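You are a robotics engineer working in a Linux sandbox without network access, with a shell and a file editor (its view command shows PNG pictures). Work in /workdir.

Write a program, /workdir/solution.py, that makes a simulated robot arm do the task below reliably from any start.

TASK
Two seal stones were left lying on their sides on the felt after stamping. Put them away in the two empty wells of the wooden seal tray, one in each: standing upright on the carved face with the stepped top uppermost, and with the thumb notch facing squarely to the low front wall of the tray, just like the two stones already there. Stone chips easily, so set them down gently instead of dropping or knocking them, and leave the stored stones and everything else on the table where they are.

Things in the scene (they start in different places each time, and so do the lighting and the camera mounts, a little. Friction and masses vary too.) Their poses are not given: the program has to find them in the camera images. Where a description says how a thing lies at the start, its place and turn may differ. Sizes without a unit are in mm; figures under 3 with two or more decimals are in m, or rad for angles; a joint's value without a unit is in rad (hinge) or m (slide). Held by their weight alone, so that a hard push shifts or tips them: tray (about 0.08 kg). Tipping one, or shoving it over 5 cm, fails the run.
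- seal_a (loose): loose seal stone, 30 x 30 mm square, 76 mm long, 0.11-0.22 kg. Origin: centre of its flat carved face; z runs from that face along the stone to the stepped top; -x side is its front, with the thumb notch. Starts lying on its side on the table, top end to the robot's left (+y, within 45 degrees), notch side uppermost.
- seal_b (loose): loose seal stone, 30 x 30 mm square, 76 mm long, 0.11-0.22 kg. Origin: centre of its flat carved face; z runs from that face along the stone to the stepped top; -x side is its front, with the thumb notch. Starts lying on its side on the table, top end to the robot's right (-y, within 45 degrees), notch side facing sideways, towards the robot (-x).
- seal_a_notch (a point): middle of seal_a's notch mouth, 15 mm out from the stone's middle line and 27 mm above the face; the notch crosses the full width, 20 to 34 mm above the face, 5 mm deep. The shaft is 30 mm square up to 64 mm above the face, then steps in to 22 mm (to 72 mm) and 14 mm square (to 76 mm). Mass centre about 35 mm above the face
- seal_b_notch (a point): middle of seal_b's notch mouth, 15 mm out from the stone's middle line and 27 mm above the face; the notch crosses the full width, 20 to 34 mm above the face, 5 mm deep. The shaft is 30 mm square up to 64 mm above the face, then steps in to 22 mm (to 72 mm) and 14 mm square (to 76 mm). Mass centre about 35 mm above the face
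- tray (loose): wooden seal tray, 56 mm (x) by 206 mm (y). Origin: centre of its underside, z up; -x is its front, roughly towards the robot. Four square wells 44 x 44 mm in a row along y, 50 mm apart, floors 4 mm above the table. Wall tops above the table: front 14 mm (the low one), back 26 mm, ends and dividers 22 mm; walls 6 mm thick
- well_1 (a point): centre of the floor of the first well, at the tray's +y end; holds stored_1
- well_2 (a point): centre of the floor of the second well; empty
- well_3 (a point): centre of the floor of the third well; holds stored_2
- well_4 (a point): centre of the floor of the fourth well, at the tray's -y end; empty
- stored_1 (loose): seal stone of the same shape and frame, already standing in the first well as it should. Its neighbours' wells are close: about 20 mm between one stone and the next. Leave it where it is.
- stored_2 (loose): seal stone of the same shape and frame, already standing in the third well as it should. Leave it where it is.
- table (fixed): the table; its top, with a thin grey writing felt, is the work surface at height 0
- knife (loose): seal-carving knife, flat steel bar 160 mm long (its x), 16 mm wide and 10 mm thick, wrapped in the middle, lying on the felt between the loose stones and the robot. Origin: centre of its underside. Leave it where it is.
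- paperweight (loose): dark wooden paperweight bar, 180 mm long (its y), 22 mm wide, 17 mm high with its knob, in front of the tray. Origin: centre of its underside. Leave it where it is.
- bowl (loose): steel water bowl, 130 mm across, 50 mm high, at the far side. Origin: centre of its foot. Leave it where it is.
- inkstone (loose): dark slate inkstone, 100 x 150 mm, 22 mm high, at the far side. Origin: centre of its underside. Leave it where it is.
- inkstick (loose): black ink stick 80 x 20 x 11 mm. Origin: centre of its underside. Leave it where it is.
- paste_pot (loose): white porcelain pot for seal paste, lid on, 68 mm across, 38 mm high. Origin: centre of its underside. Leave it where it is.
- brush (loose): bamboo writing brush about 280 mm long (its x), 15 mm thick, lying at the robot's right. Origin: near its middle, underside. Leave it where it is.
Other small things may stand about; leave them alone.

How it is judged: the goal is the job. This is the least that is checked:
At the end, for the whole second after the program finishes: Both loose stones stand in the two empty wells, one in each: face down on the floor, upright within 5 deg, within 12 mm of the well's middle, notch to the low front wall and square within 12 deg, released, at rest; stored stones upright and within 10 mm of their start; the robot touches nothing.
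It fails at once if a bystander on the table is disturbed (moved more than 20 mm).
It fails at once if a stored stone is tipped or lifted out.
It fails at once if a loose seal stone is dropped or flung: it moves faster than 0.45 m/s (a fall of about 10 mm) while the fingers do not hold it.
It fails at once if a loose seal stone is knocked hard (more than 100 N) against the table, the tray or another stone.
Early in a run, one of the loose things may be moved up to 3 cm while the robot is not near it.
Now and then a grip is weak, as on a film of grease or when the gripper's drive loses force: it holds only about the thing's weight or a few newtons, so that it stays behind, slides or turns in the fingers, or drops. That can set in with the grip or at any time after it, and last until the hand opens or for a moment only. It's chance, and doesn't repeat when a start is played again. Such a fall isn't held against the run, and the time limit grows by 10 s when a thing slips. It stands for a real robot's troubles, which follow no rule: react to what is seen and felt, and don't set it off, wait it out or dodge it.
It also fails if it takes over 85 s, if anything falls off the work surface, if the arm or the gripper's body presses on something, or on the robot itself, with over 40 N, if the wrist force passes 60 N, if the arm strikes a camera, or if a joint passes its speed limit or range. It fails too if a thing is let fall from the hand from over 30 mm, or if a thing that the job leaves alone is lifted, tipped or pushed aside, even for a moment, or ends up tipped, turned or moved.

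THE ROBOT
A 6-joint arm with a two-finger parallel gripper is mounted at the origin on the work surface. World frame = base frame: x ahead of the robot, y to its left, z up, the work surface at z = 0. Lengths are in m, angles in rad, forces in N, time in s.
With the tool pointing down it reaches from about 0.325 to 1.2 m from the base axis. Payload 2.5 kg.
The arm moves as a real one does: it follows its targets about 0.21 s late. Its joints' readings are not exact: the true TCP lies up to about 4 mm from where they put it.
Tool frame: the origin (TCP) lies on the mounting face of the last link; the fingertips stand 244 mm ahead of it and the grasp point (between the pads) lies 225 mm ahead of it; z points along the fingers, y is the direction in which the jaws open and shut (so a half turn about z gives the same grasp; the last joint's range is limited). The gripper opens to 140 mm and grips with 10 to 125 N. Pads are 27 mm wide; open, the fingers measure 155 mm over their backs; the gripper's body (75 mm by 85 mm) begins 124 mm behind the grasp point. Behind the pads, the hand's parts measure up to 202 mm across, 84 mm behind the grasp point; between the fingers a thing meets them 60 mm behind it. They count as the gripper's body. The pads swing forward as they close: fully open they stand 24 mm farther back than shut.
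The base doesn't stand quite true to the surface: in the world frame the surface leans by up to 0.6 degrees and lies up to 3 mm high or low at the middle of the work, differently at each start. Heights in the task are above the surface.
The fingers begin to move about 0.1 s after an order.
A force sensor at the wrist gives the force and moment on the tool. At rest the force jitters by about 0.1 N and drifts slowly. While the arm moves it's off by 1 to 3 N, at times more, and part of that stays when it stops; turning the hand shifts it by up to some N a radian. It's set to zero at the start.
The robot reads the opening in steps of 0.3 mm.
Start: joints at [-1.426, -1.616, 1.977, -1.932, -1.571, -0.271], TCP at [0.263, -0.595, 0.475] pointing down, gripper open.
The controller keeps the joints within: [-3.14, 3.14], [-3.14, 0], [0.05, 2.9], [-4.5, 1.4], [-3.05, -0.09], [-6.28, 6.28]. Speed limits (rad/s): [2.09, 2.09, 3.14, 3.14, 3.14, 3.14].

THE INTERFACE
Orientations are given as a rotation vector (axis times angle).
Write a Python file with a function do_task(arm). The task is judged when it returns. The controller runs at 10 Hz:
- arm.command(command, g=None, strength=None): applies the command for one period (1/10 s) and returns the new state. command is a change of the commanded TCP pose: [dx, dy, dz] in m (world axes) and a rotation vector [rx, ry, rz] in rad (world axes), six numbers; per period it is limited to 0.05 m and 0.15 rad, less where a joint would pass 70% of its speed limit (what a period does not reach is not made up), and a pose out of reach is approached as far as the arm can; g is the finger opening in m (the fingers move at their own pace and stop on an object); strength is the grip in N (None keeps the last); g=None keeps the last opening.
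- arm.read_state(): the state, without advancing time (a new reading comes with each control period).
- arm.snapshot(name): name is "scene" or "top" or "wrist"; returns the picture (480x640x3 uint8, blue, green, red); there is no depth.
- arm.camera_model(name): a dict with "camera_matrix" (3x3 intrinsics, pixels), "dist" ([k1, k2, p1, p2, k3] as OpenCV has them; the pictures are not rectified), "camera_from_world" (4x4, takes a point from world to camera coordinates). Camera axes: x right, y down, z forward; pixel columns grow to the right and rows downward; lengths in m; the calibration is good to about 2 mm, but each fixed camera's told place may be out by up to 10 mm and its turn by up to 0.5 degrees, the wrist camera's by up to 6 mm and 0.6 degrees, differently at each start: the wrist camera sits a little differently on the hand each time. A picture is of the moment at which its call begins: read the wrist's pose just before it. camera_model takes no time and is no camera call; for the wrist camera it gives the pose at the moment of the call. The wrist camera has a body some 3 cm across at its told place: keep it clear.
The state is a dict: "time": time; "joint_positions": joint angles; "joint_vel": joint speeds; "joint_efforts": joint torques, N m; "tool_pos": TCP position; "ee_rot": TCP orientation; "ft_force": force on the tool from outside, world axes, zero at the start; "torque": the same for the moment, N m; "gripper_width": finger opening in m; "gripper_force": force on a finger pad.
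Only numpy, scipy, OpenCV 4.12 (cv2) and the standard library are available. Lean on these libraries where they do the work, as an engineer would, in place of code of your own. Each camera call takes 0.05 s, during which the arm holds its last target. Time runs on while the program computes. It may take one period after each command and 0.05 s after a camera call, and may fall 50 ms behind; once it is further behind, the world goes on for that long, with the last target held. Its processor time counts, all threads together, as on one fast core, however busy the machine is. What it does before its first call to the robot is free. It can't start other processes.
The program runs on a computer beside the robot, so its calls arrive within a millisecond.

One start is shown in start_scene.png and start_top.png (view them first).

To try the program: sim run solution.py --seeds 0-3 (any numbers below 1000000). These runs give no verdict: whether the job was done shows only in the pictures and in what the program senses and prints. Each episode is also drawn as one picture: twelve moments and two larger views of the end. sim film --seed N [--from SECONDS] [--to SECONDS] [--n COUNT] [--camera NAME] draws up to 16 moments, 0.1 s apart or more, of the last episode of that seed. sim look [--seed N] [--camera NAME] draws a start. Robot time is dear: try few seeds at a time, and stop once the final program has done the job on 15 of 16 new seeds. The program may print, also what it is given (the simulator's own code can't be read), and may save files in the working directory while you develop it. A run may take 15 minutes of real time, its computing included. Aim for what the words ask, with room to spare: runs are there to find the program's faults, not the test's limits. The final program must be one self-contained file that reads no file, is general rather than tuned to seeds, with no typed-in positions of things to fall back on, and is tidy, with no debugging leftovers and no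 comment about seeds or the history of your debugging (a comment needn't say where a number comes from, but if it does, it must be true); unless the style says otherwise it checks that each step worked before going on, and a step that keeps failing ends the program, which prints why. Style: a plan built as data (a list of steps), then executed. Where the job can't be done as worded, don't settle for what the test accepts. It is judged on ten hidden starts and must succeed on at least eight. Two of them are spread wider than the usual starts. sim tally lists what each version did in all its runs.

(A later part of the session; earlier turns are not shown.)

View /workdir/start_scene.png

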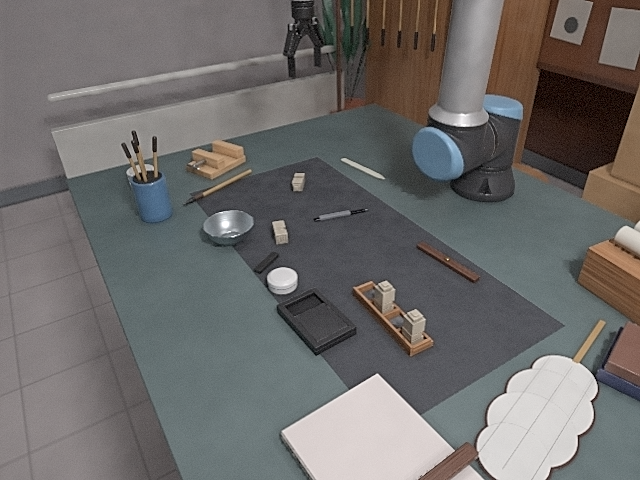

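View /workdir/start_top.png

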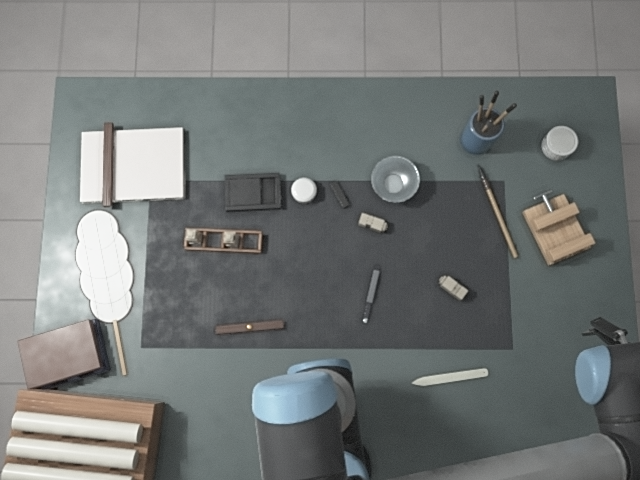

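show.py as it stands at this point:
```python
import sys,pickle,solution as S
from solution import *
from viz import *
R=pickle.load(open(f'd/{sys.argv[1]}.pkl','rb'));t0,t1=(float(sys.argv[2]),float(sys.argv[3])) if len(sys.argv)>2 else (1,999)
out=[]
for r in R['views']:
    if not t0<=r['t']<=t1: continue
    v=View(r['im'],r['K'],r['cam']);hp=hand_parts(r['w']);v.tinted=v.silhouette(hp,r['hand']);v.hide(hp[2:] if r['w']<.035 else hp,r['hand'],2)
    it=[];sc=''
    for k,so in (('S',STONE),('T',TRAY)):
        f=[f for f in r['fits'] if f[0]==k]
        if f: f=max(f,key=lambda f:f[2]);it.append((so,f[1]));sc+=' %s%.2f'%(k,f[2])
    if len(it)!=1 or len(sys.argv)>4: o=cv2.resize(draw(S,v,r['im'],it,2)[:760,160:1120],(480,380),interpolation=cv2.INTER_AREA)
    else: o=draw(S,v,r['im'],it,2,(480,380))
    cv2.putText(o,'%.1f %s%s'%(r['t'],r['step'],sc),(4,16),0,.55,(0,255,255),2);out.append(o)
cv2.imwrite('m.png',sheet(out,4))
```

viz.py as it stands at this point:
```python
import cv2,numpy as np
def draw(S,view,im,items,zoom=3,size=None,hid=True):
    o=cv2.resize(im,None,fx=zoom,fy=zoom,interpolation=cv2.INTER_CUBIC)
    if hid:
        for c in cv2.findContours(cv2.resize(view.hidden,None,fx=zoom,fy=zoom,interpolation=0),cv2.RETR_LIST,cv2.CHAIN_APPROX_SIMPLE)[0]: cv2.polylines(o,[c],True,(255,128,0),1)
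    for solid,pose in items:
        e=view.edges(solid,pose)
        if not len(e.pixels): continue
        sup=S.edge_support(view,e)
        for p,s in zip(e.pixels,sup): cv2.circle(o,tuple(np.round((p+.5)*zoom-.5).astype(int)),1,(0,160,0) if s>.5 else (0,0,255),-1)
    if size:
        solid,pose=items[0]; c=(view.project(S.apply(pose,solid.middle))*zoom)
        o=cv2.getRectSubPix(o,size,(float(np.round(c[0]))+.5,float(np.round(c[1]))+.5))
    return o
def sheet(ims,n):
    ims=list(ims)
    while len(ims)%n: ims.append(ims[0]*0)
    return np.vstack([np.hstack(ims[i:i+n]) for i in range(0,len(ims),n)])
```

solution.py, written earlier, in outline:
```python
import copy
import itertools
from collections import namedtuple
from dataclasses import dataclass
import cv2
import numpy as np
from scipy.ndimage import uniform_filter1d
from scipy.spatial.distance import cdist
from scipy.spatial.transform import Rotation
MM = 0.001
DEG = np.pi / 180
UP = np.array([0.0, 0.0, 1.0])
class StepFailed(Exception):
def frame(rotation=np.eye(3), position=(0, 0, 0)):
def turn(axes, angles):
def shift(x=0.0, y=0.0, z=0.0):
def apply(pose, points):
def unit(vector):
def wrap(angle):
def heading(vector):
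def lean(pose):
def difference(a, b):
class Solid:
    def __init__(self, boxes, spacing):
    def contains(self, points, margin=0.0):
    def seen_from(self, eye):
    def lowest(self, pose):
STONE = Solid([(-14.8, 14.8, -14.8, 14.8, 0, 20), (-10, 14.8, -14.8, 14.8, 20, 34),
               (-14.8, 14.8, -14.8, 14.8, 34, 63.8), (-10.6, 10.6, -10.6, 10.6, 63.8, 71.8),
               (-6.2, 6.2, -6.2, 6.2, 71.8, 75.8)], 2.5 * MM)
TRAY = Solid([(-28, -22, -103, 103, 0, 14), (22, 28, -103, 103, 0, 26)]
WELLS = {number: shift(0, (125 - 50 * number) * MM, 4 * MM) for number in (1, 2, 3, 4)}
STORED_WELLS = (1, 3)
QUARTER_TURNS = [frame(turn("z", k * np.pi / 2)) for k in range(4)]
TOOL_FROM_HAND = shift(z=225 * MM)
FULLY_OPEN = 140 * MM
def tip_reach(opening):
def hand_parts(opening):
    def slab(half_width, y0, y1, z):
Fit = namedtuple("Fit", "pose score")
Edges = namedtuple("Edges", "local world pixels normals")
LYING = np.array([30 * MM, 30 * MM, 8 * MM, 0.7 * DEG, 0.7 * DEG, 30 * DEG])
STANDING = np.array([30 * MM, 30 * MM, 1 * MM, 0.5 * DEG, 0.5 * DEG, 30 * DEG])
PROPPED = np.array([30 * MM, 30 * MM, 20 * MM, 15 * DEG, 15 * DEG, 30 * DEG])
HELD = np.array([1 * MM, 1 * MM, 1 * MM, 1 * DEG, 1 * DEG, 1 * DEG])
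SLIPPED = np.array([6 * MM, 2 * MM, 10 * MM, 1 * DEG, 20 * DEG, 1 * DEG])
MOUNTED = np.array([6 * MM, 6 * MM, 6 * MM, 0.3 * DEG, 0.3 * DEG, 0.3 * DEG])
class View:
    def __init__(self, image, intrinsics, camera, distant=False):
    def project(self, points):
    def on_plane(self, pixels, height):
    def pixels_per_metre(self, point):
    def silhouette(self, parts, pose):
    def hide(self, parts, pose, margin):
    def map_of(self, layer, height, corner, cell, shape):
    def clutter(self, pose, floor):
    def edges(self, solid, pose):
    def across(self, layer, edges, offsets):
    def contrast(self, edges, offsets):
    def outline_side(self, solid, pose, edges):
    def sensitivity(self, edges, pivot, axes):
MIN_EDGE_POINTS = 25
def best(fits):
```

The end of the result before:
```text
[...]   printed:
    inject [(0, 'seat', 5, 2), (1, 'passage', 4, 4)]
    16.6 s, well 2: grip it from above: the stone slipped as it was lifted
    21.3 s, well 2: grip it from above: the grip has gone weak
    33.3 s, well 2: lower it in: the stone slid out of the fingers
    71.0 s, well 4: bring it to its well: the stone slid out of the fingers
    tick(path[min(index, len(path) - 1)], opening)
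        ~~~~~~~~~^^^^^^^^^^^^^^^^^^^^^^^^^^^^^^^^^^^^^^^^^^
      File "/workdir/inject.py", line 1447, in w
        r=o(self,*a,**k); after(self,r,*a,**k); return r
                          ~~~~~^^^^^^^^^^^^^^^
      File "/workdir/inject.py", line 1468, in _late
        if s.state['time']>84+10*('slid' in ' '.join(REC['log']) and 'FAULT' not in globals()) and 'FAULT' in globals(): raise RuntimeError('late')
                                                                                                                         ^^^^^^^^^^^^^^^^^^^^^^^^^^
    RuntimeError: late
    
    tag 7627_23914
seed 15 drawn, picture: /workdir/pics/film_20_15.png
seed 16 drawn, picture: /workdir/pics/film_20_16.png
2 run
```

```bash
cd /workdir; cut -c1-130 d/2932_23812.txt | sed -n '/INJECT/,$p' | grep -v "^ *[0-9.]* [a-z_]*$" | awk '$1<30||$1>64'; echo; cut -c1-130 d/7627_23914.txt | awk '$1>13&&$1<51||$1>69'; sim film --seed 13 --from 60.3 --to 61.8 --n 8 --camera wrist; sim film --seed 15 --from 20.6 --to 24 --n 8 --camera wrist; python3 show.py 2932_23812 66 85 x
```

View /workdir/m.png

```text
 18.4 INJECT
 19.0   held [-3.5  1.7 36.8] pitch 11.8 lean 11.7 low 18.2 sc 0.79 SLIP [  5.6   0.   -6.6 -15.1]
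 19.0   tray [622.8 232.8  -4.5] [ 9.8  0.1 -0. ] sc 0.89 True
 19.9   held [24.4  2.7 17.4] pitch -42.7 lean 54.2 low 55.2 sc 0.85 SLIP [  5.9   0.   -4.6 -12.7]
 19.9   tray [622.6 233.2  -4.7] [10.  0. -0.] sc 0.83 True
 19.9   FAILED the stone has turned in the fingers
 20.1   held [25.   2.8 16.9] pitch -39.7 lean 51.5 low 55.1 sc 0.71  [  6.    0.   -2.6 -10.4]
 22.0   held [ 1.5  2.7 26.8] pitch 16.4 lean 4.6 low 81.9 sc 0.59 SLIP [  6.    0.   -2.6 -10.4]
 23.8   held [-3.1  1.7 32.7] pitch 20.8 lean 4.6 low 3.6 sc 0.57 SLIP [  6.    0.   -2.6 -10.4]
 24.8   held [-3.1  1.6 32.6] pitch 20.9 lean 0.4 low 7.2 sc 0.71  [  6.    0.   -2.6 -10.4]
 25.5   held [-3.1  1.5 32.5] pitch 20.8 lean 0.1 low 4.9 sc 0.66  [  6.    0.   -2.6 -10.4]
 26.4   held [-2.6  1.2 32.7] pitch 20.5 lean 0.2 low 3.6 sc 0.73  [  6.    0.   -2.6 -10.4]
 27.0   touch True z 73.5 F [43.9 33.2  9.4 13.2 20.5 18.2] low [4.0]
 28.6   rest [515.6 208.2  33.3] lean 0.4 low -4.7 sc 0.88 d 30.5 a 1.3 [  6.    0.   -2.6 -10.4]
 29.5   rest [515.8 208.5  33.3] lean 0.5 low -4.8 sc 0.85 d 0.3 a 0.2 [  6.    0.   -2.6 -10.4]
 64.7   held [-0.6  0.2 14.3] pitch 0.1 lean 0.2 low 44.3 sc 0.92  [57.9  9.9  0.  16. ]
 64.7   tray [623.  233.2  -4.6] [9.8 0.1 0. ] sc 0.82 True
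 65.7   held [-0.7  0.2 14.7] pitch -0.1 lean 0.2 low 42.7 sc 0.91  [57.9  9.9  0.  16. ]
 65.7   tray [623.  233.   -4.9] [9.8 0.1 0. ] sc 0.93 True
 66.4 INJECT
 66.7   held [-3.3 -0.1 43.6] pitch 11.5 lean 11.6 low -1.5 sc 0.75 SLIP [57.9  9.9  0.  16. ]
 68.4   touch True z 78.4 F [-2.2 -2.3 -2.  -1.9  4.3  8.1] low [-5.5]
 69.7   tray [622.4 232.9  -5.2] [9.8 0.1 0. ] sc 0.94 True
 69.7   FAILED the stone cannot be made out
 70.7   tray [631.1 183.6  -5. ] [ 9.7 -0.1 -0. ] sc 0.63 True
 77.4   tray [624.1 231.6  -5.7] [ 9.7 -0.1  0. ] sc 0.90 True
 77.4   FAILED the stone is nowhere to be seen
 77.4   FAILED the stone is nowhere to be seen
 78.4   tray [624.  231.6  -5.5] [ 9.7 -0.1 -0. ] sc 0.90 True

 14.2   rest [584.6 -41.3  36.8] lean 0.2 low -1.2 sc 0.84 d 2.1 a 0.8 [29.  5.  0.  8.]
 16.6   held [-0.  -0.  35.1] pitch -0.3 lean 0.4 low -2.2 sc 0.92 SLIP [29.  5.  0.  8.]
 16.6   FAILED the stone slipped as it was lifted
 16.6   FAILED the stone slipped as it was lifted
 16.6 recover
 16.7   held [-0.  -0.  35.1] pitch -0.3 lean 0.5 low -1.9 sc 0.94  [29.  5.  0.  8.]
 17.1   touch True z 71.4 F [-0.8 -1.4 -1.6 -1.5  2.   2. ] low [-1.8]
 17.8 find
 18.4   rest [584.3 -40.9  36.4] lean 0.4 low -1.6 sc 0.83 d 0.6 a 0.2 [29.  5.  0.  8.]
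 18.4 grip_from_above
 18.4 take
 19.2   rest [584.3 -41.   36.7] lean 0.3 low -1.3 sc 0.82 d 0.3 a 0.1 [29.  5.  0.  8.]
 21.3   FAILED the grip has gone weak
 21.3   FAILED the grip has gone weak
 21.3 recover
 21.3   held [-0.   0.1 18.7] pitch -0.2 lean 0.4 low -1.8 sc 0.89 SLIP [29.  5.  0.  8.]
 22.7   touch False z 45.6 F [1.4 1.1 0.7 0.4 0.3 0.7] low [-11.1]
 22.7   held [-0.2 -0.   9.4] pitch -0.2 lean 0.5 low -1.8 sc 0.92 SLIP [29.  5.  0.  8.]
 23.6 find
 24.2   rest [584.3 -40.7  36.4] lean 0.3 low -1.6 sc 0.87 d 0.3 a 0.3 [29.  5.  0.  8.]
 24.2 grip_from_above
 24.2 take
 25.0   rest [584.2 -40.8  36.6] lean 0.3 low -1.4 sc 0.83 d 0.2 a 0.3 [29.  5.  0.  8.]
 27.5   held [-0.  -0.1 13.6] pitch -0.2 lean 0.4 low 19.1 sc 0.90  [29.  5.  0.  8.]
 27.5 bring_to_well
 29.6   held [-0.1 -0.  13.8] pitch -0.1 lean 0.1 low 46.3 sc 0.92  [29.  5.  0.  8.]
 29.6   tray [514.7 371.3  -2.9] [-6.4  0.  -0. ] sc 0.75 True
 32.1 seat
 32.1   held [-0.2 -0.  14. ] pitch -0.1 lean 0.0 low 44.7 sc 0.86  [29.  5.  0.  8.]
 32.1   tray [514.4 371.2  -3.3] [-6.4  0.  -0. ] sc 0.82 True
 32.7 INJECT
 33.3   FAILED the stone slid out of the fingers
 33.3 recover
 33.3   held [-5.6  0.7  6.5] pitch 83.9 lean 84.0 low 66.4 sc 0.65 SLIP [29.   9.5  0.5  8. ]
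 35.3   held [ 3.6 -1.4 54.1] pitch 0.5 lean 2.2 low 34.1 sc 0.89 SLIP [29.   9.5  0.5  8. ]
 38.2   touch True z 88.1 F [-1.9 -2.3 -2.1 -2.3  3.2  7.3] low [-4.7]
 38.9 find
 39.5   rest [382.2 444.4  34. ] lean 1.6 low -4.5 sc 0.94 d 1.7 a 3.0 [29.   9.5  0.5  8. ]
 39.5 grip_from_above
 39.5 take
 40.4   rest [382.3 444.9  34.1] lean 1.3 low -4.3 sc 0.94 d 0.6 a 0.9 [29.   9.5  0.5  8. ]
 42.8   held [ 0.1  0.2 13.6] pitch -0.0 lean 1.1 low 16.4 sc 0.90  [29.   9.5  0.5  8. ]
 42.8 bring_to_well
 44.7   held [ 0.2  0.2 13.6] pitch 0.1 lean 0.2 low 44.5 sc 0.89  [29.   9.5  0.5  8. ]
 44.7   tray [514.8 371.4  -2.9] [-6.4  0.   0. ] sc 0.73 True
 47.0 seat
 47.0   held [ 0.1  0.2 13.6] pitch -0.1 lean 0.3 low 45.0 sc 0.87  [29.   9.5  0.5  8. ]
 47.0   tray [514.4 371.3  -3.2] [-6.4  0.   0. ] sc 0.81 True
 50.3   touch True z 51.0 F [-2.2 -2.1 -2.2 -2.1  6.4 10.1] low [-0.4]
 50.5 check_seated
 69.8   held [ 0.5 -0.  14.2] pitch 0.7 lean 0.5 low 48.0 sc 0.90  [  8.    0.   -6.7 -10. ]
 69.8   tray [514.8 371.4  -2.8] [-6.4  0.   0. ] sc 0.75 True
 70.2 INJECT
 71.0   FAILED the stone slid out of the fingers
 71.0 recover
 71.6 find
 71.6 search
 72.3   tray [514.7 370.7  -3.3] [-6.5 -0.  -0.1] sc 0.88 True
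 73.4   rest [492.8 198.2  11. ] lean 90.1 low -3.8 sc 0.93 d 2.8 a 0.6 [ 4.   0.  -3.  -4.1]
 73.4 take
 74.4   rest [492.6 199.   13.7] lean 89.9 low -1.2 sc 0.85 d 2.7 a 0.2 [ 6.   0.  -4.1 -5.6]
 77.5   held [-3.3 -0.3 14.4] pitch -49.2 lean 89.2 low 18.5 sc 0.86  [ 8.   0.  -6.  -8.8]
 77.5 stand_up
 79.6   held [-3.5 -0.2 14.3] pitch -49.4 lean 0.5 low 28.7 sc 0.92  [ 10.    0.   -8.  -12.6]
 82.0   touch True z 43.3 F [-2.3 -2.2 -2.1 -2.2  4.6 10.6] low [-1.4]
 82.3 grip_from_above
 82.3 take
 83.7   rest [500.7 151.9  36.8] lean 0.1 low -1.1 sc 0.90 d 2.0 a 1.2 [ 10.    0.   -8.  -12.6]
picture: /workdir/pics/part_1_13.png
picture: /workdir/pics/part_2_15.png
```

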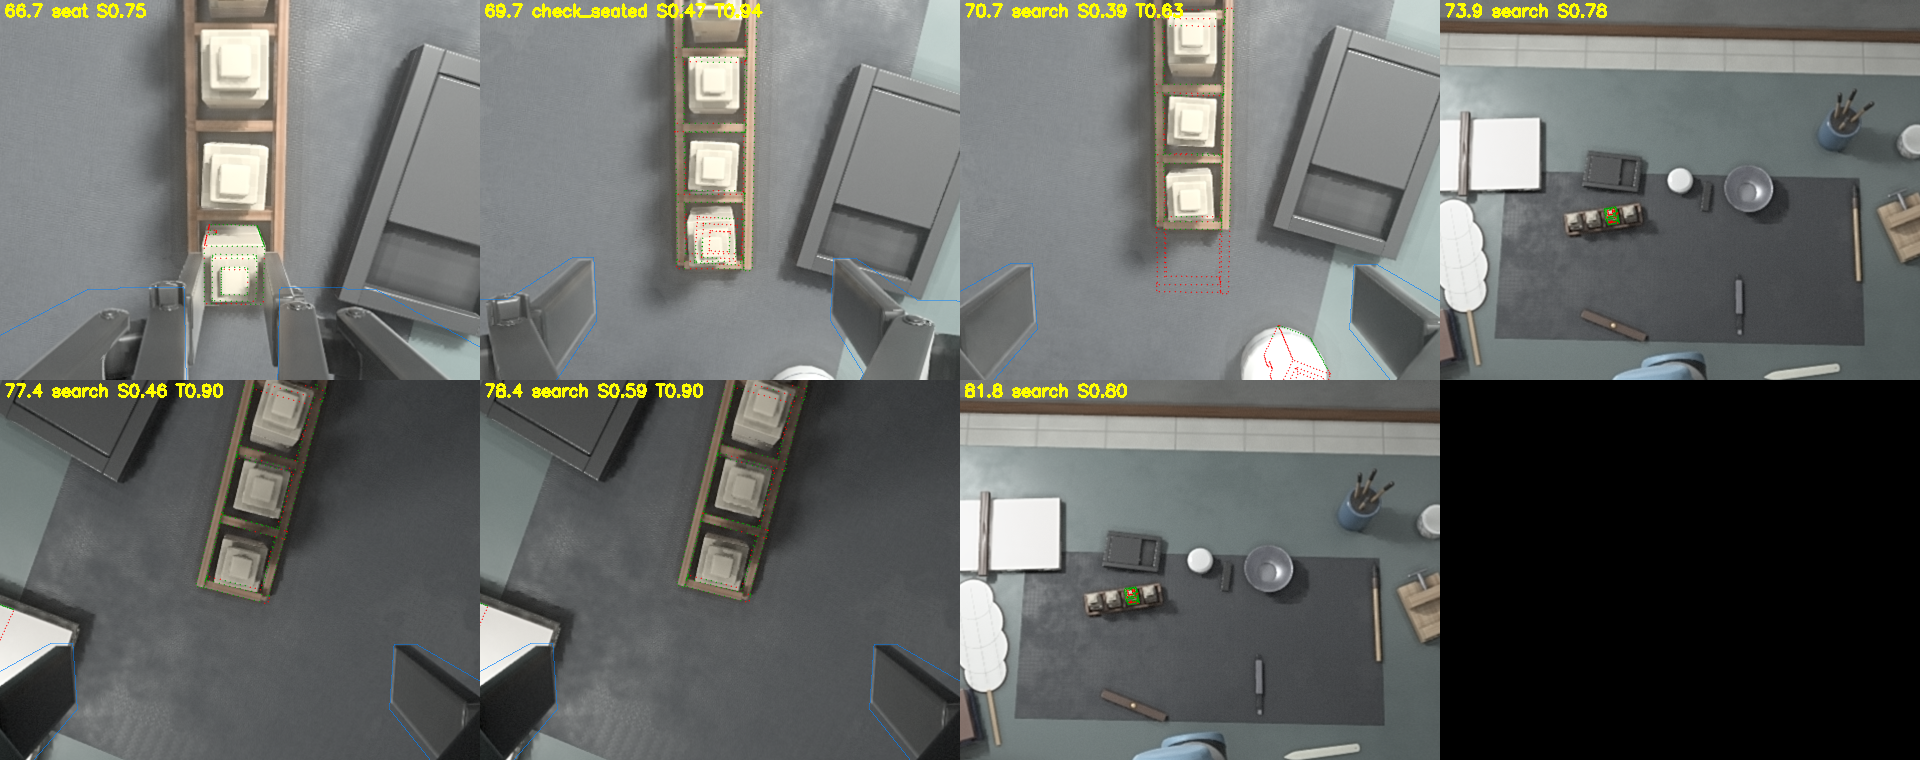

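View /workdir/pics/part_1_13.png

View /workdir/pics/part_2_15.png

```bash
cd /workdir; python3 show.py 2932_23812 18.5 27.5; cp m.png m2.png; python3 show.py 7627_23914 32 36; python3 -c "
import cv2,numpy as np;cv2.imwrite('m.png',np.vstack([cv2.imread('m2.png'),cv2.imread('m.png')]))"; python3 - <<'E'
import pickle,numpy as np
R=pickle.load(open(f'/workdir/d/2932_23812.pkl','rb'))
print(' '.join('%.1f:%.1f/%.1f/%.1f/z%.1f'%(t['time'],t['gripper_width']*1e3,t['gripper_force'],t['ft_force'][2],t['tool_pos'][2]*1e3) for t in R['ticks'] if 18<t['time']<27.5))
E
```

View /workdir/m.png

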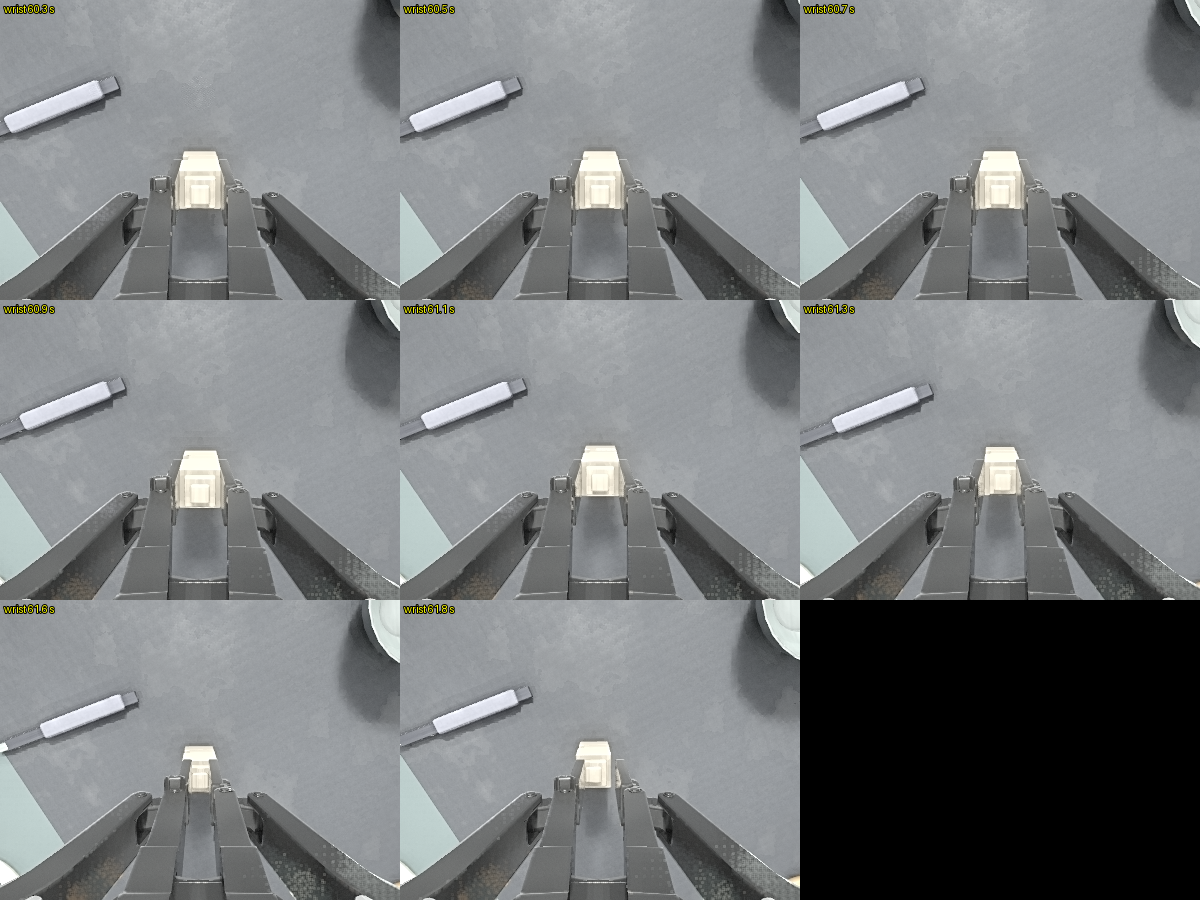

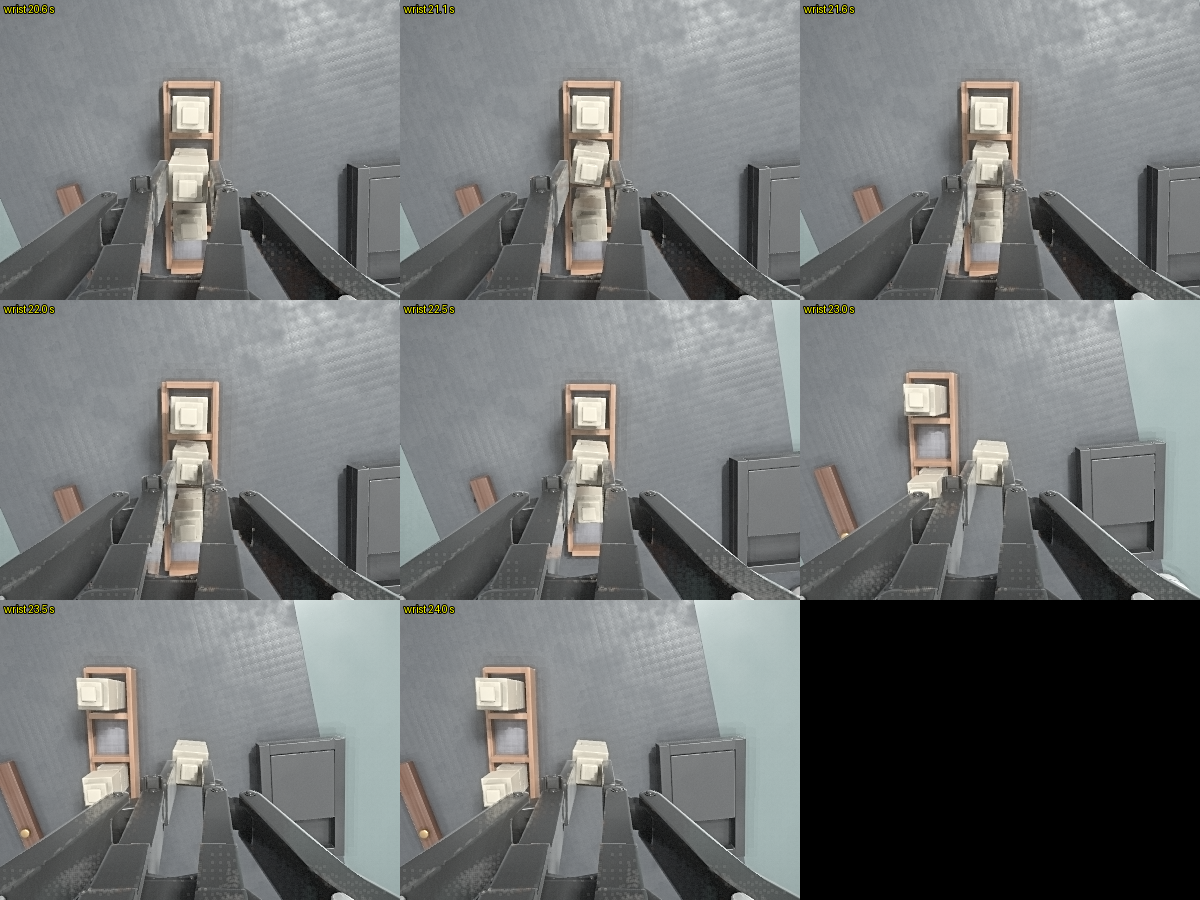

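```text
18.0:29.5/18.0/-2.2/z320.6 18.1:29.5/18.0/-2.3/z320.6 18.2:29.5/18.0/-2.0/z320.5 18.3:29.5/18.0/-2.0/z320.5 18.4:29.5/18.0/-3.0/z320.6 18.5:29.5/18.0/-1.6/z320.7 18.6:34.0/0.0/-0.7/z320.9 18.7:28.6/19.7/-2.6/z320.8 18.8:28.6/19.7/-2.2/z320.6 18.9:28.6/19.7/-2.5/z320.5 19.0:28.6/19.7/-2.1/z320.5 19.3:28.6/19.7/-2.2/z320.5 19.4:28.6/19.7/-2.5/z321.0 19.5:28.6/19.7/-2.2/z321.4 19.6:28.6/19.7/-1.9/z321.7 19.7:28.6/19.7/-2.1/z321.9 19.8:28.6/19.7/-2.2/z322.0 19.9:28.6/19.7/-2.1/z322.1 20.4:28.6/19.7/-3.0/z322.3 20.5:28.6/19.7/-3.3/z325.5 20.6:28.6/19.7/-2.3/z333.8 20.7:28.6/19.7/-2.9/z345.7 20.8:28.6/19.7/-1.2/z356.5 20.9:28.6/19.7/-1.7/z362.7 21.0:28.6/19.7/-1.7/z365.4 21.1:28.6/19.7/-2.3/z366.4 21.2:28.6/19.7/-2.5/z367.0 21.3:28.6/19.7/-2.4/z367.3 21.4:28.6/19.7/-1.8/z367.6 21.5:28.6/19.7/-3.2/z367.7 21.6:28.6/19.7/-2.6/z367.6 21.7:28.6/19.7/-2.3/z367.4 21.8:28.6/19.7/-2.4/z367.2 21.9:28.6/19.7/-2.4/z367.1 22.0:28.6/19.7/-1.9/z367.1 22.4:28.6/19.7/-2.2/z367.1 22.5:28.6/19.7/-2.0/z367.6 22.6:28.6/19.7/-1.9/z367.8 22.7:28.6/19.7/-1.5/z366.5 22.8:28.6/19.7/-1.8/z363.0 22.9:28.6/19.7/-1.9/z356.8 23.0:28.6/19.7/-1.6/z348.6 23.1:28.6/19.7/-1.8/z339.5 23.2:28.6/19.7/-2.6/z330.0 23.3:28.6/19.7/-2.1/z320.3 23.4:28.6/19.7/-1.6/z310.8 23.5:28.6/19.7/-2.0/z302.1 23.6:28.6/19.7/-3.1/z295.2 23.7:28.6/25.1/48.9/z291.8 23.8:28.6/25.3/48.2/z291.1 24.2:28.6/20.1/-2.4/z294.9 24.3:28.6/20.1/-1.7/z295.7 24.4:28.6/20.2/-1.0/z294.9 24.5:28.6/20.2/-1.9/z291.7 24.6:28.6/20.2/-2.1/z289.1 24.7:28.6/20.2/-2.1/z287.9 24.8:28.6/20.2/-2.3/z287.5 25.2:28.6/20.2/-2.0/z287.1 25.3:28.6/20.3/-0.4/z286.5 25.4:28.6/22.6/20.8/z285.4 25.5:28.6/23.7/31.8/z284.8 25.8:28.6/20.4/1.2/z286.1 25.9:28.6/21.2/8.3/z285.9 26.0:28.6/23.4/28.4/z285.2 26.1:28.6/24.1/36.5/z284.5 26.2:28.6/24.1/35.3/z284.0 26.3:28.6/25.1/43.9/z283.7 26.4:28.6/23.9/33.2/z283.6 26.7:28.6/21.6/9.4/z284.3 26.8:28.6/22.0/13.2/z284.2 26.9:28.6/22.9/20.5/z284.1 27.0:28.6/22.4/18.2/z283.9 27.1:28.6/21.4/9.0/z284.2 27.2:43.8/0.0/-0.1/z284.0 27.3:44.0/0.0/-0.4/z284.5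 27.4:44.0/0.0/-1.6/z288.2 27.5:44.0/0.0/-1.2/z297.7
```

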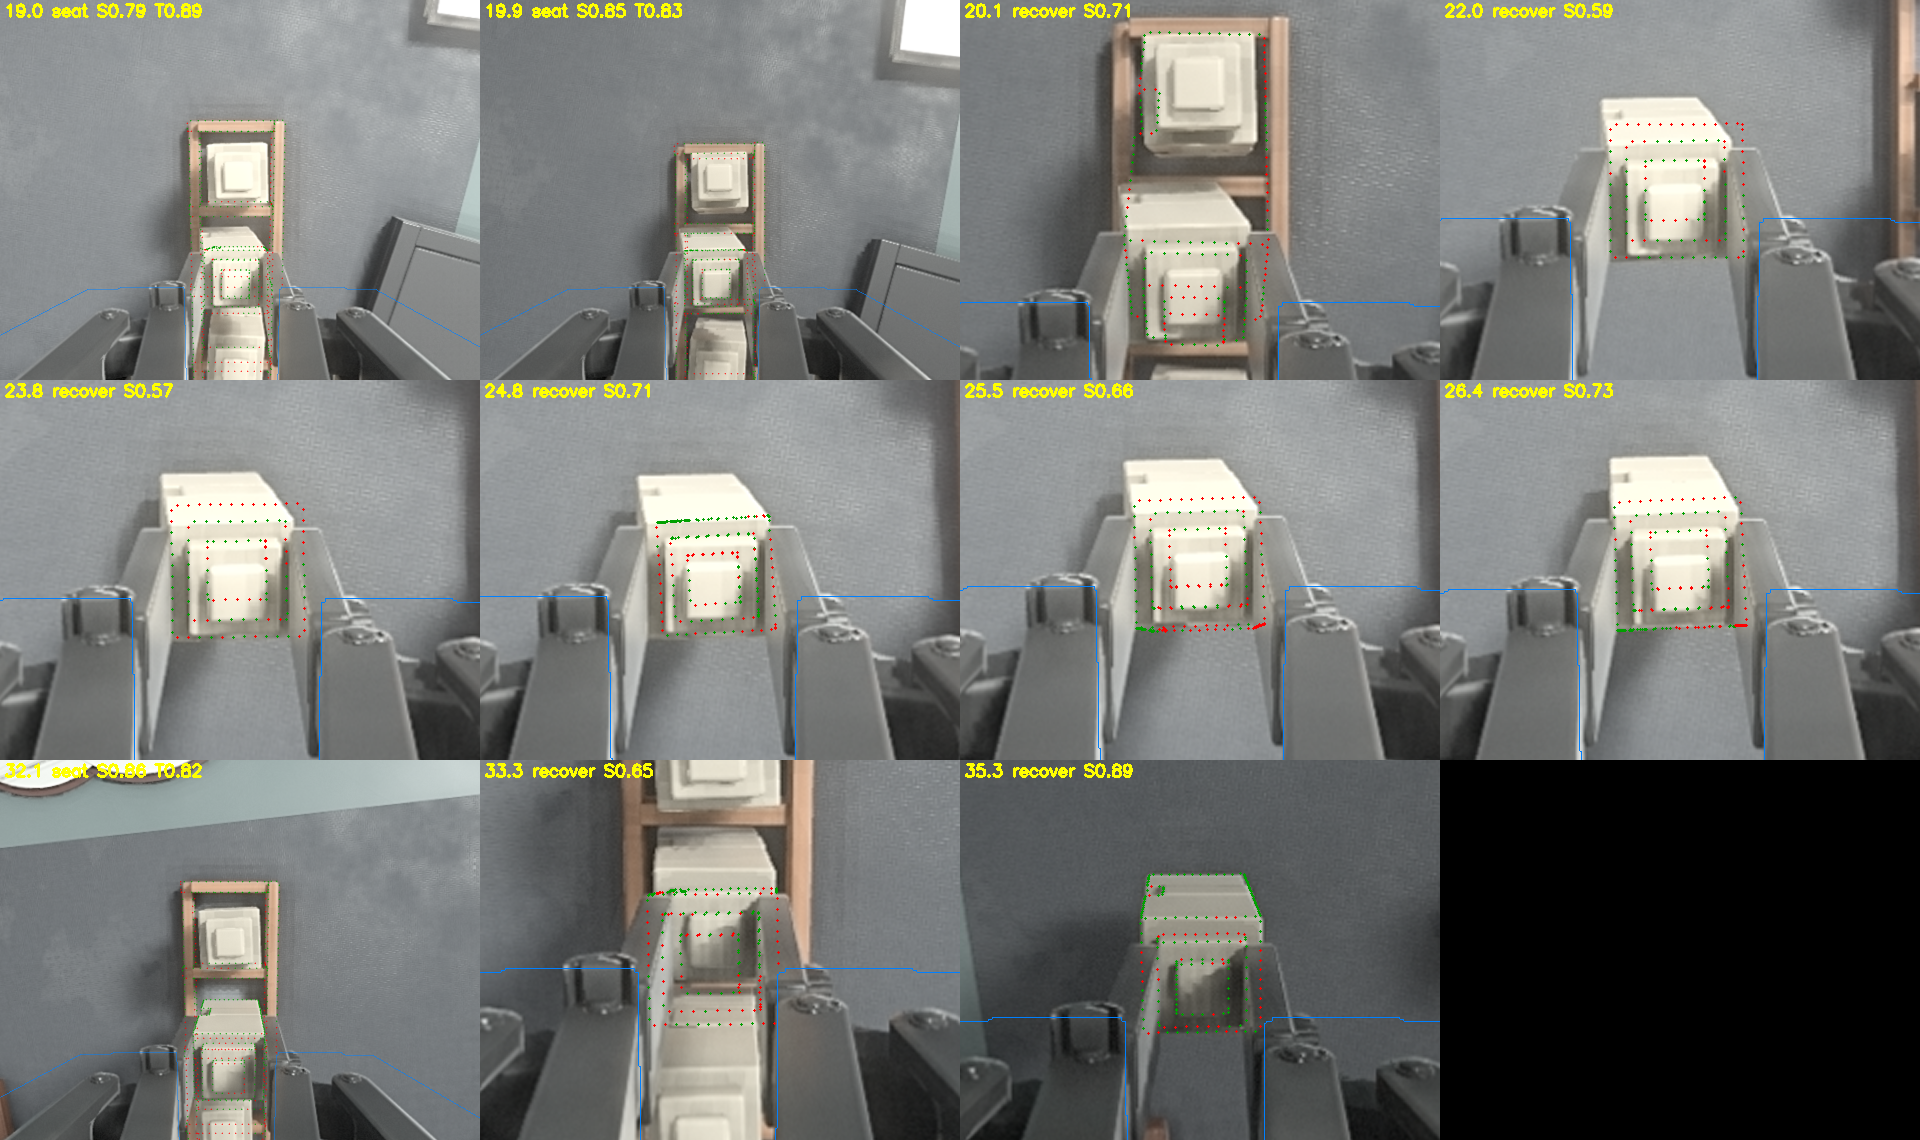

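```bash
cd /workdir; sim film --seed 15 --from 24 --to 38.6 --n 8 --camera wrist; cat > t7.py <<'E'
import sys,pickle,glob,solution as S
from solution import *
from viz import *
np.set_printoptions(precision=2,suppress=True,linewidth=200);out=[]
for fn in sorted(glob.glob('d/[0-9]*.pkl')):
    try: R=pickle.load(open(fn,'rb'))
    except Exception: continue
    for r in [r for r in R['views'] if r['step']=='check_seated'][:1]+[r for r in R['views'] if fn[2:6]=='2932' and 77<r['t']<78]:
        v=View(r['im'],r['K'],r['cam']);T=max([f for f in r['fits'] if f[0]=='T'],key=lambda f:f[2])[1]
        l=v.lab[...,0]/2.55;a,b=v.lab[...,1]/(l+16),v.lab[...,2]/(l+16);g=(abs(a)<.025)&(abs(b)<.07)&(l>20);F=np.dstack([l/np.percentile(l,40),a-np.median(a[g]),b-np.percentile(b[g],30)])
        def at(P):
            p=np.round(v.project(apply(T,np.array(P)*MM))).astype(int);p=p[(p>0).all(1)&(p[:,1]<480)];return np.median(F[p[:,1],p[:,0]],0)
        print(fn[2:6],'wall',at([(25,y,26) for y in range(-20,90,5)]),'top',at([(x,y,80) for x in(-3,3) for y in (25,-25)]),'side',at([(x,40,45) for x in(-6,0,6)]),'floor',at([(x,43,4) for x in(-10,0,10)]))
        o=r['im']//2;o[v.stone>0]=255;o[v.wood>0]=(0,0,255);out.append(np.vstack([r['im'][60:380,230:390],o[60:380,230:390]]))
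cv2.imwrite('m.png',sheet(out,12))
E
python3 t7.py
```

View /workdir/m.png

View /workdir/pics/part_3_15.png

```text
picture: /workdir/pics/part_3_15.png
1177 wall [1.45 0.12 0.25] top [1.99 0.   0.12] side [1.2  0.02 0.13] floor [0.37 0.06 0.18]
1746 wall [1.37 0.11 0.25] top [1.64 0.   0.11] side [1.52 0.01 0.11] floor [0.3  0.05 0.14]
2002 wall [1.33 0.13 0.23] top [ 1.57 -0.01  0.11] side [1.1  0.04 0.16] floor [0.72 0.08 0.19]
2932 wall [1.34 0.11 0.24] top [1.69 0.   0.12] side [1.63 0.01 0.11] floor [0.79 0.04 0.13]
2932 wall [1.45 0.12 0.24] top [2.03 0.   0.12] side [1.73 0.01 0.1 ] floor [0.58 0.03 0.07]
3649 wall [1.39 0.12 0.27] top [1.72 0.   0.12] side [0.97 0.02 0.15] floor [0.17 0.09 0.19]
4197 wall [1.41 0.11 0.25] top [1.81 0.   0.12] side [0.97 0.02 0.13] floor [0.2  0.05 0.14]
4699 wall [0.96 0.12 0.27] top [ 1.65 -0.    0.11] side [1.63 0.01 0.11] floor [0.3  0.11 0.19]
5975 wall [1.46 0.1  0.24] top [1.86 0.   0.12] side [0.99 0.01 0.13] floor [0.17 0.04 0.13]
7627 wall [1.64 0.13 0.26] top [1.75 0.   0.13] side [1.7  0.01 0.12] floor [0.58 0.06 0.18]
```

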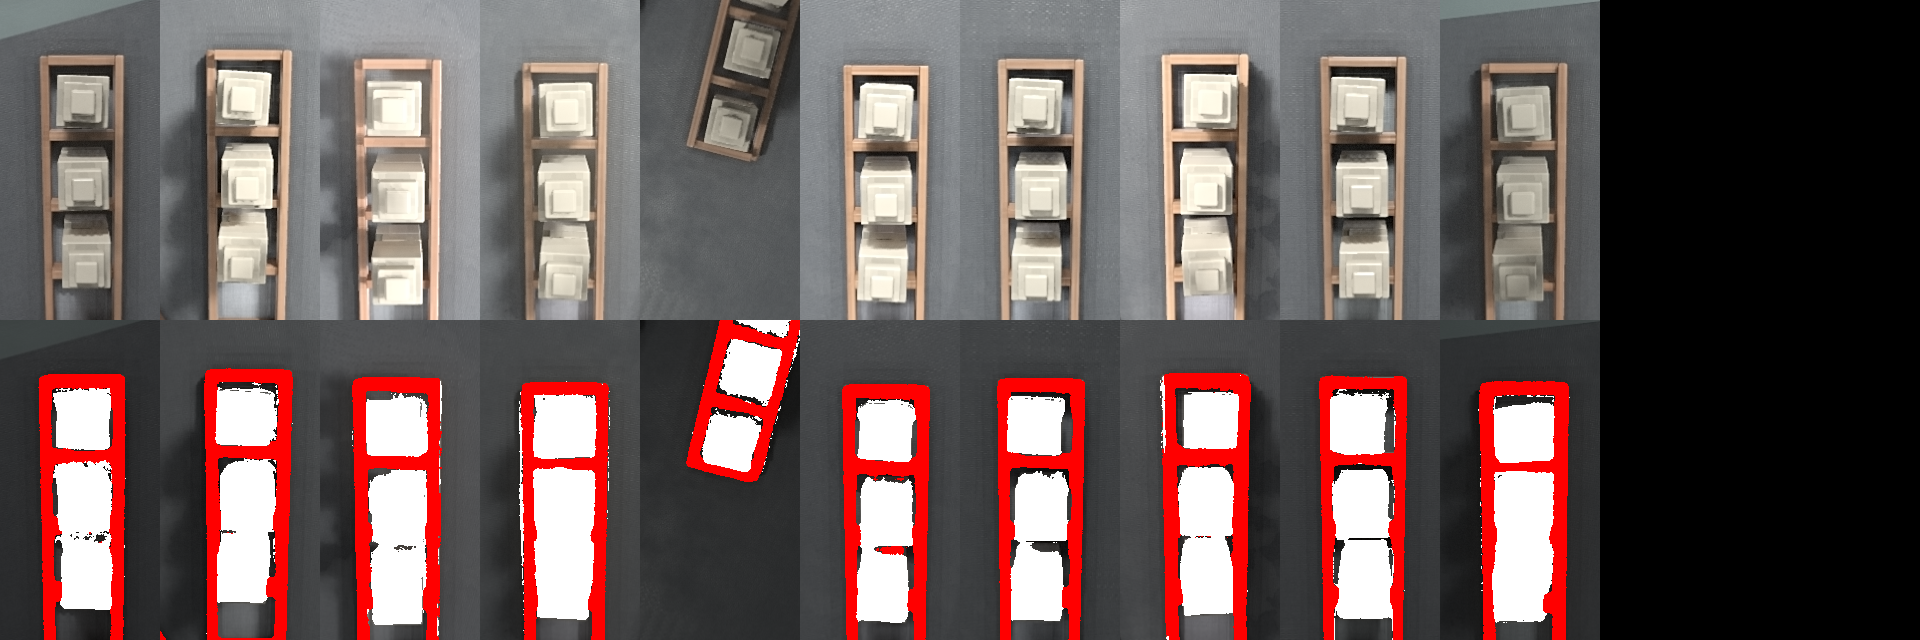

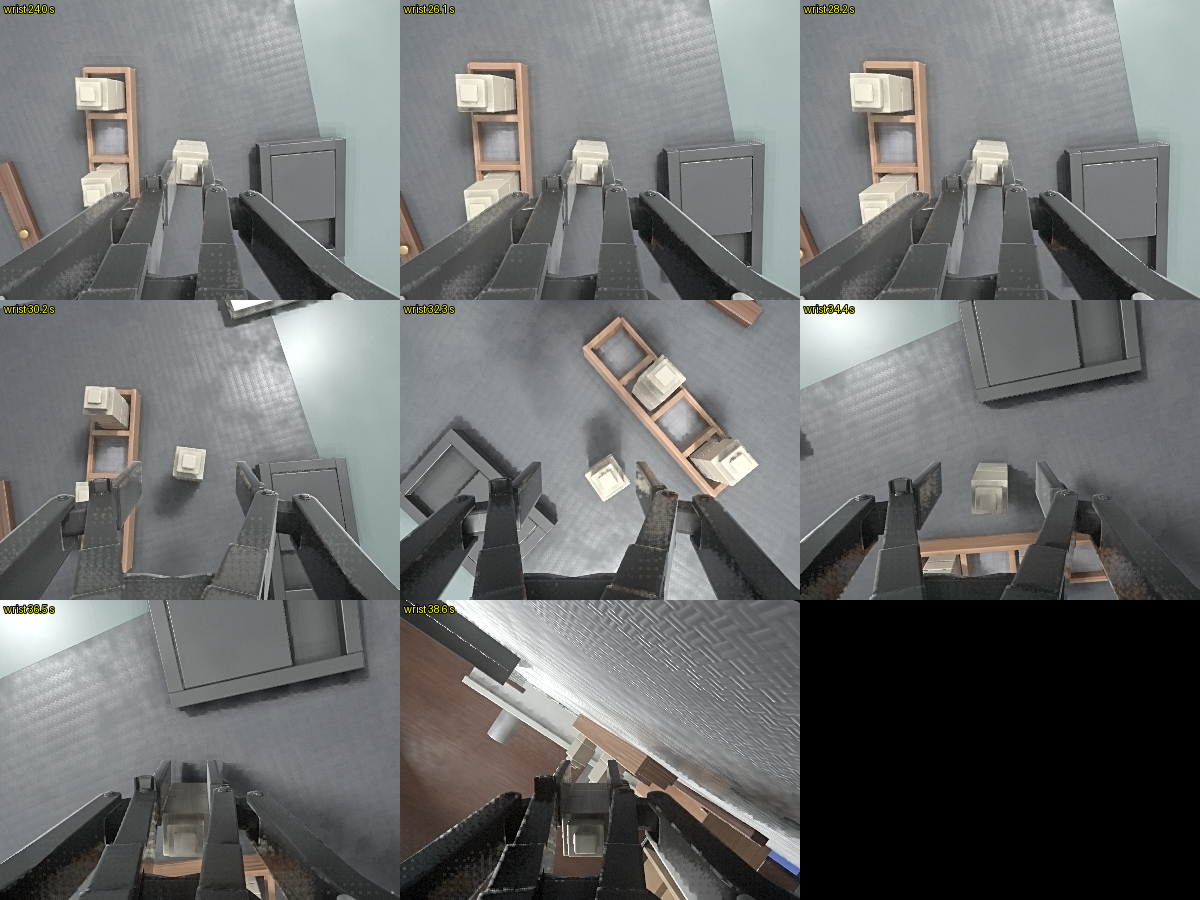

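```bash
cd /workdir; cat > t8.py <<'E'
import sys,pickle,glob,solution as S
from solution import *
from viz import *
np.set_printoptions(precision=1,suppress=True,linewidth=200)
R=pickle.load(open('d/2932_23812.pkl','rb'));out=[]
for r in R['views']:
    if r['step'] in('search','check_seated') and r['t']>66 and r['cam'][2,3]<1:
        v=View(r['im'],r['K'],r['cam']);hp=hand_parts(r['w']);v.tinted=v.silhouette(hp,r['hand']);v.hide(hp,r['hand'],2)
        T=frame(turn('z',9.8*DEG),(.6235,.232,-.005))
        for w in (1,2,3): v.hide(STONE.corners,T@WELLS[w],3)
        o=r['im']//2;o[(v.stone>0)&(v.hidden==0)]=255;out.append(o)
        for b,c in stone_blobs(v):
            f=fit_blob(v,b,c,-.001,[0]);print(r['t'],c,b.sum(),f.score,(np.linalg.inv(T@WELLS[4])@f.pose)[:3,3]/MM,overlap(v,f.pose,b),shown_share(v,f.pose))
cv2.imwrite('m.png',sheet(out,2))
E
python3 t8.py; grep -n "search\|tray" d/2932_23812.txt | tail
```

```text
69.6917 [312.3 234.7] 3798 0.53192407 [3.7 6.2 0.1] 0.6604674541342046 1.0
69.6917 [406.9 399.1] 2637 0.22918172 [  69.1 -128.3    0. ] 0.650798433263031 0.6015325670498084
70.7417 [311.3 190.8] 3212 0.6517503 [3.6 8.3 0.1] 0.6692583732057417 1.0
70.7417 [406.9 372.6] 4659 0.3823738 [  78.1 -130.5    0. ] 0.6710343458407783 1.0
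77.4417 [ 52.6 241.3] 6426 0.13650703 [182.2 242.6   0. ] 0.531715388858246 0.9157509157509157
78.3583 [ 53.3 239.5] 6513 0.040606827 [171.5 236.4  -0. ] 0.42150737737604677 1.0
46: 35.9   tray [622.9 232.9  -4.7] [9.7 0.1 0. ] sc 0.91 True
49: 40.5   tray [622.6 232.8  -5.2] [9.7 0.1 0. ] sc 0.92 True
74: 64.7   tray [623.  233.2  -4.6] [9.8 0.1 0. ] sc 0.82 True
77: 65.7   tray [623.  233.   -4.9] [9.8 0.1 0. ] sc 0.93 True
82: 69.7   tray [622.4 232.9  -5.2] [9.8 0.1 0. ] sc 0.94 True
86: 70.1 search
87: 70.7   tray [631.1 183.6  -5. ] [ 9.7 -0.1 -0. ] sc 0.63 True
88: 77.4   tray [624.1 231.6  -5.7] [ 9.7 -0.1  0. ] sc 0.90 True
93: 78.2 search
94: 78.4   tray [624.  231.6  -5.5] [ 9.7 -0.1 -0. ] sc 0.90 True
```

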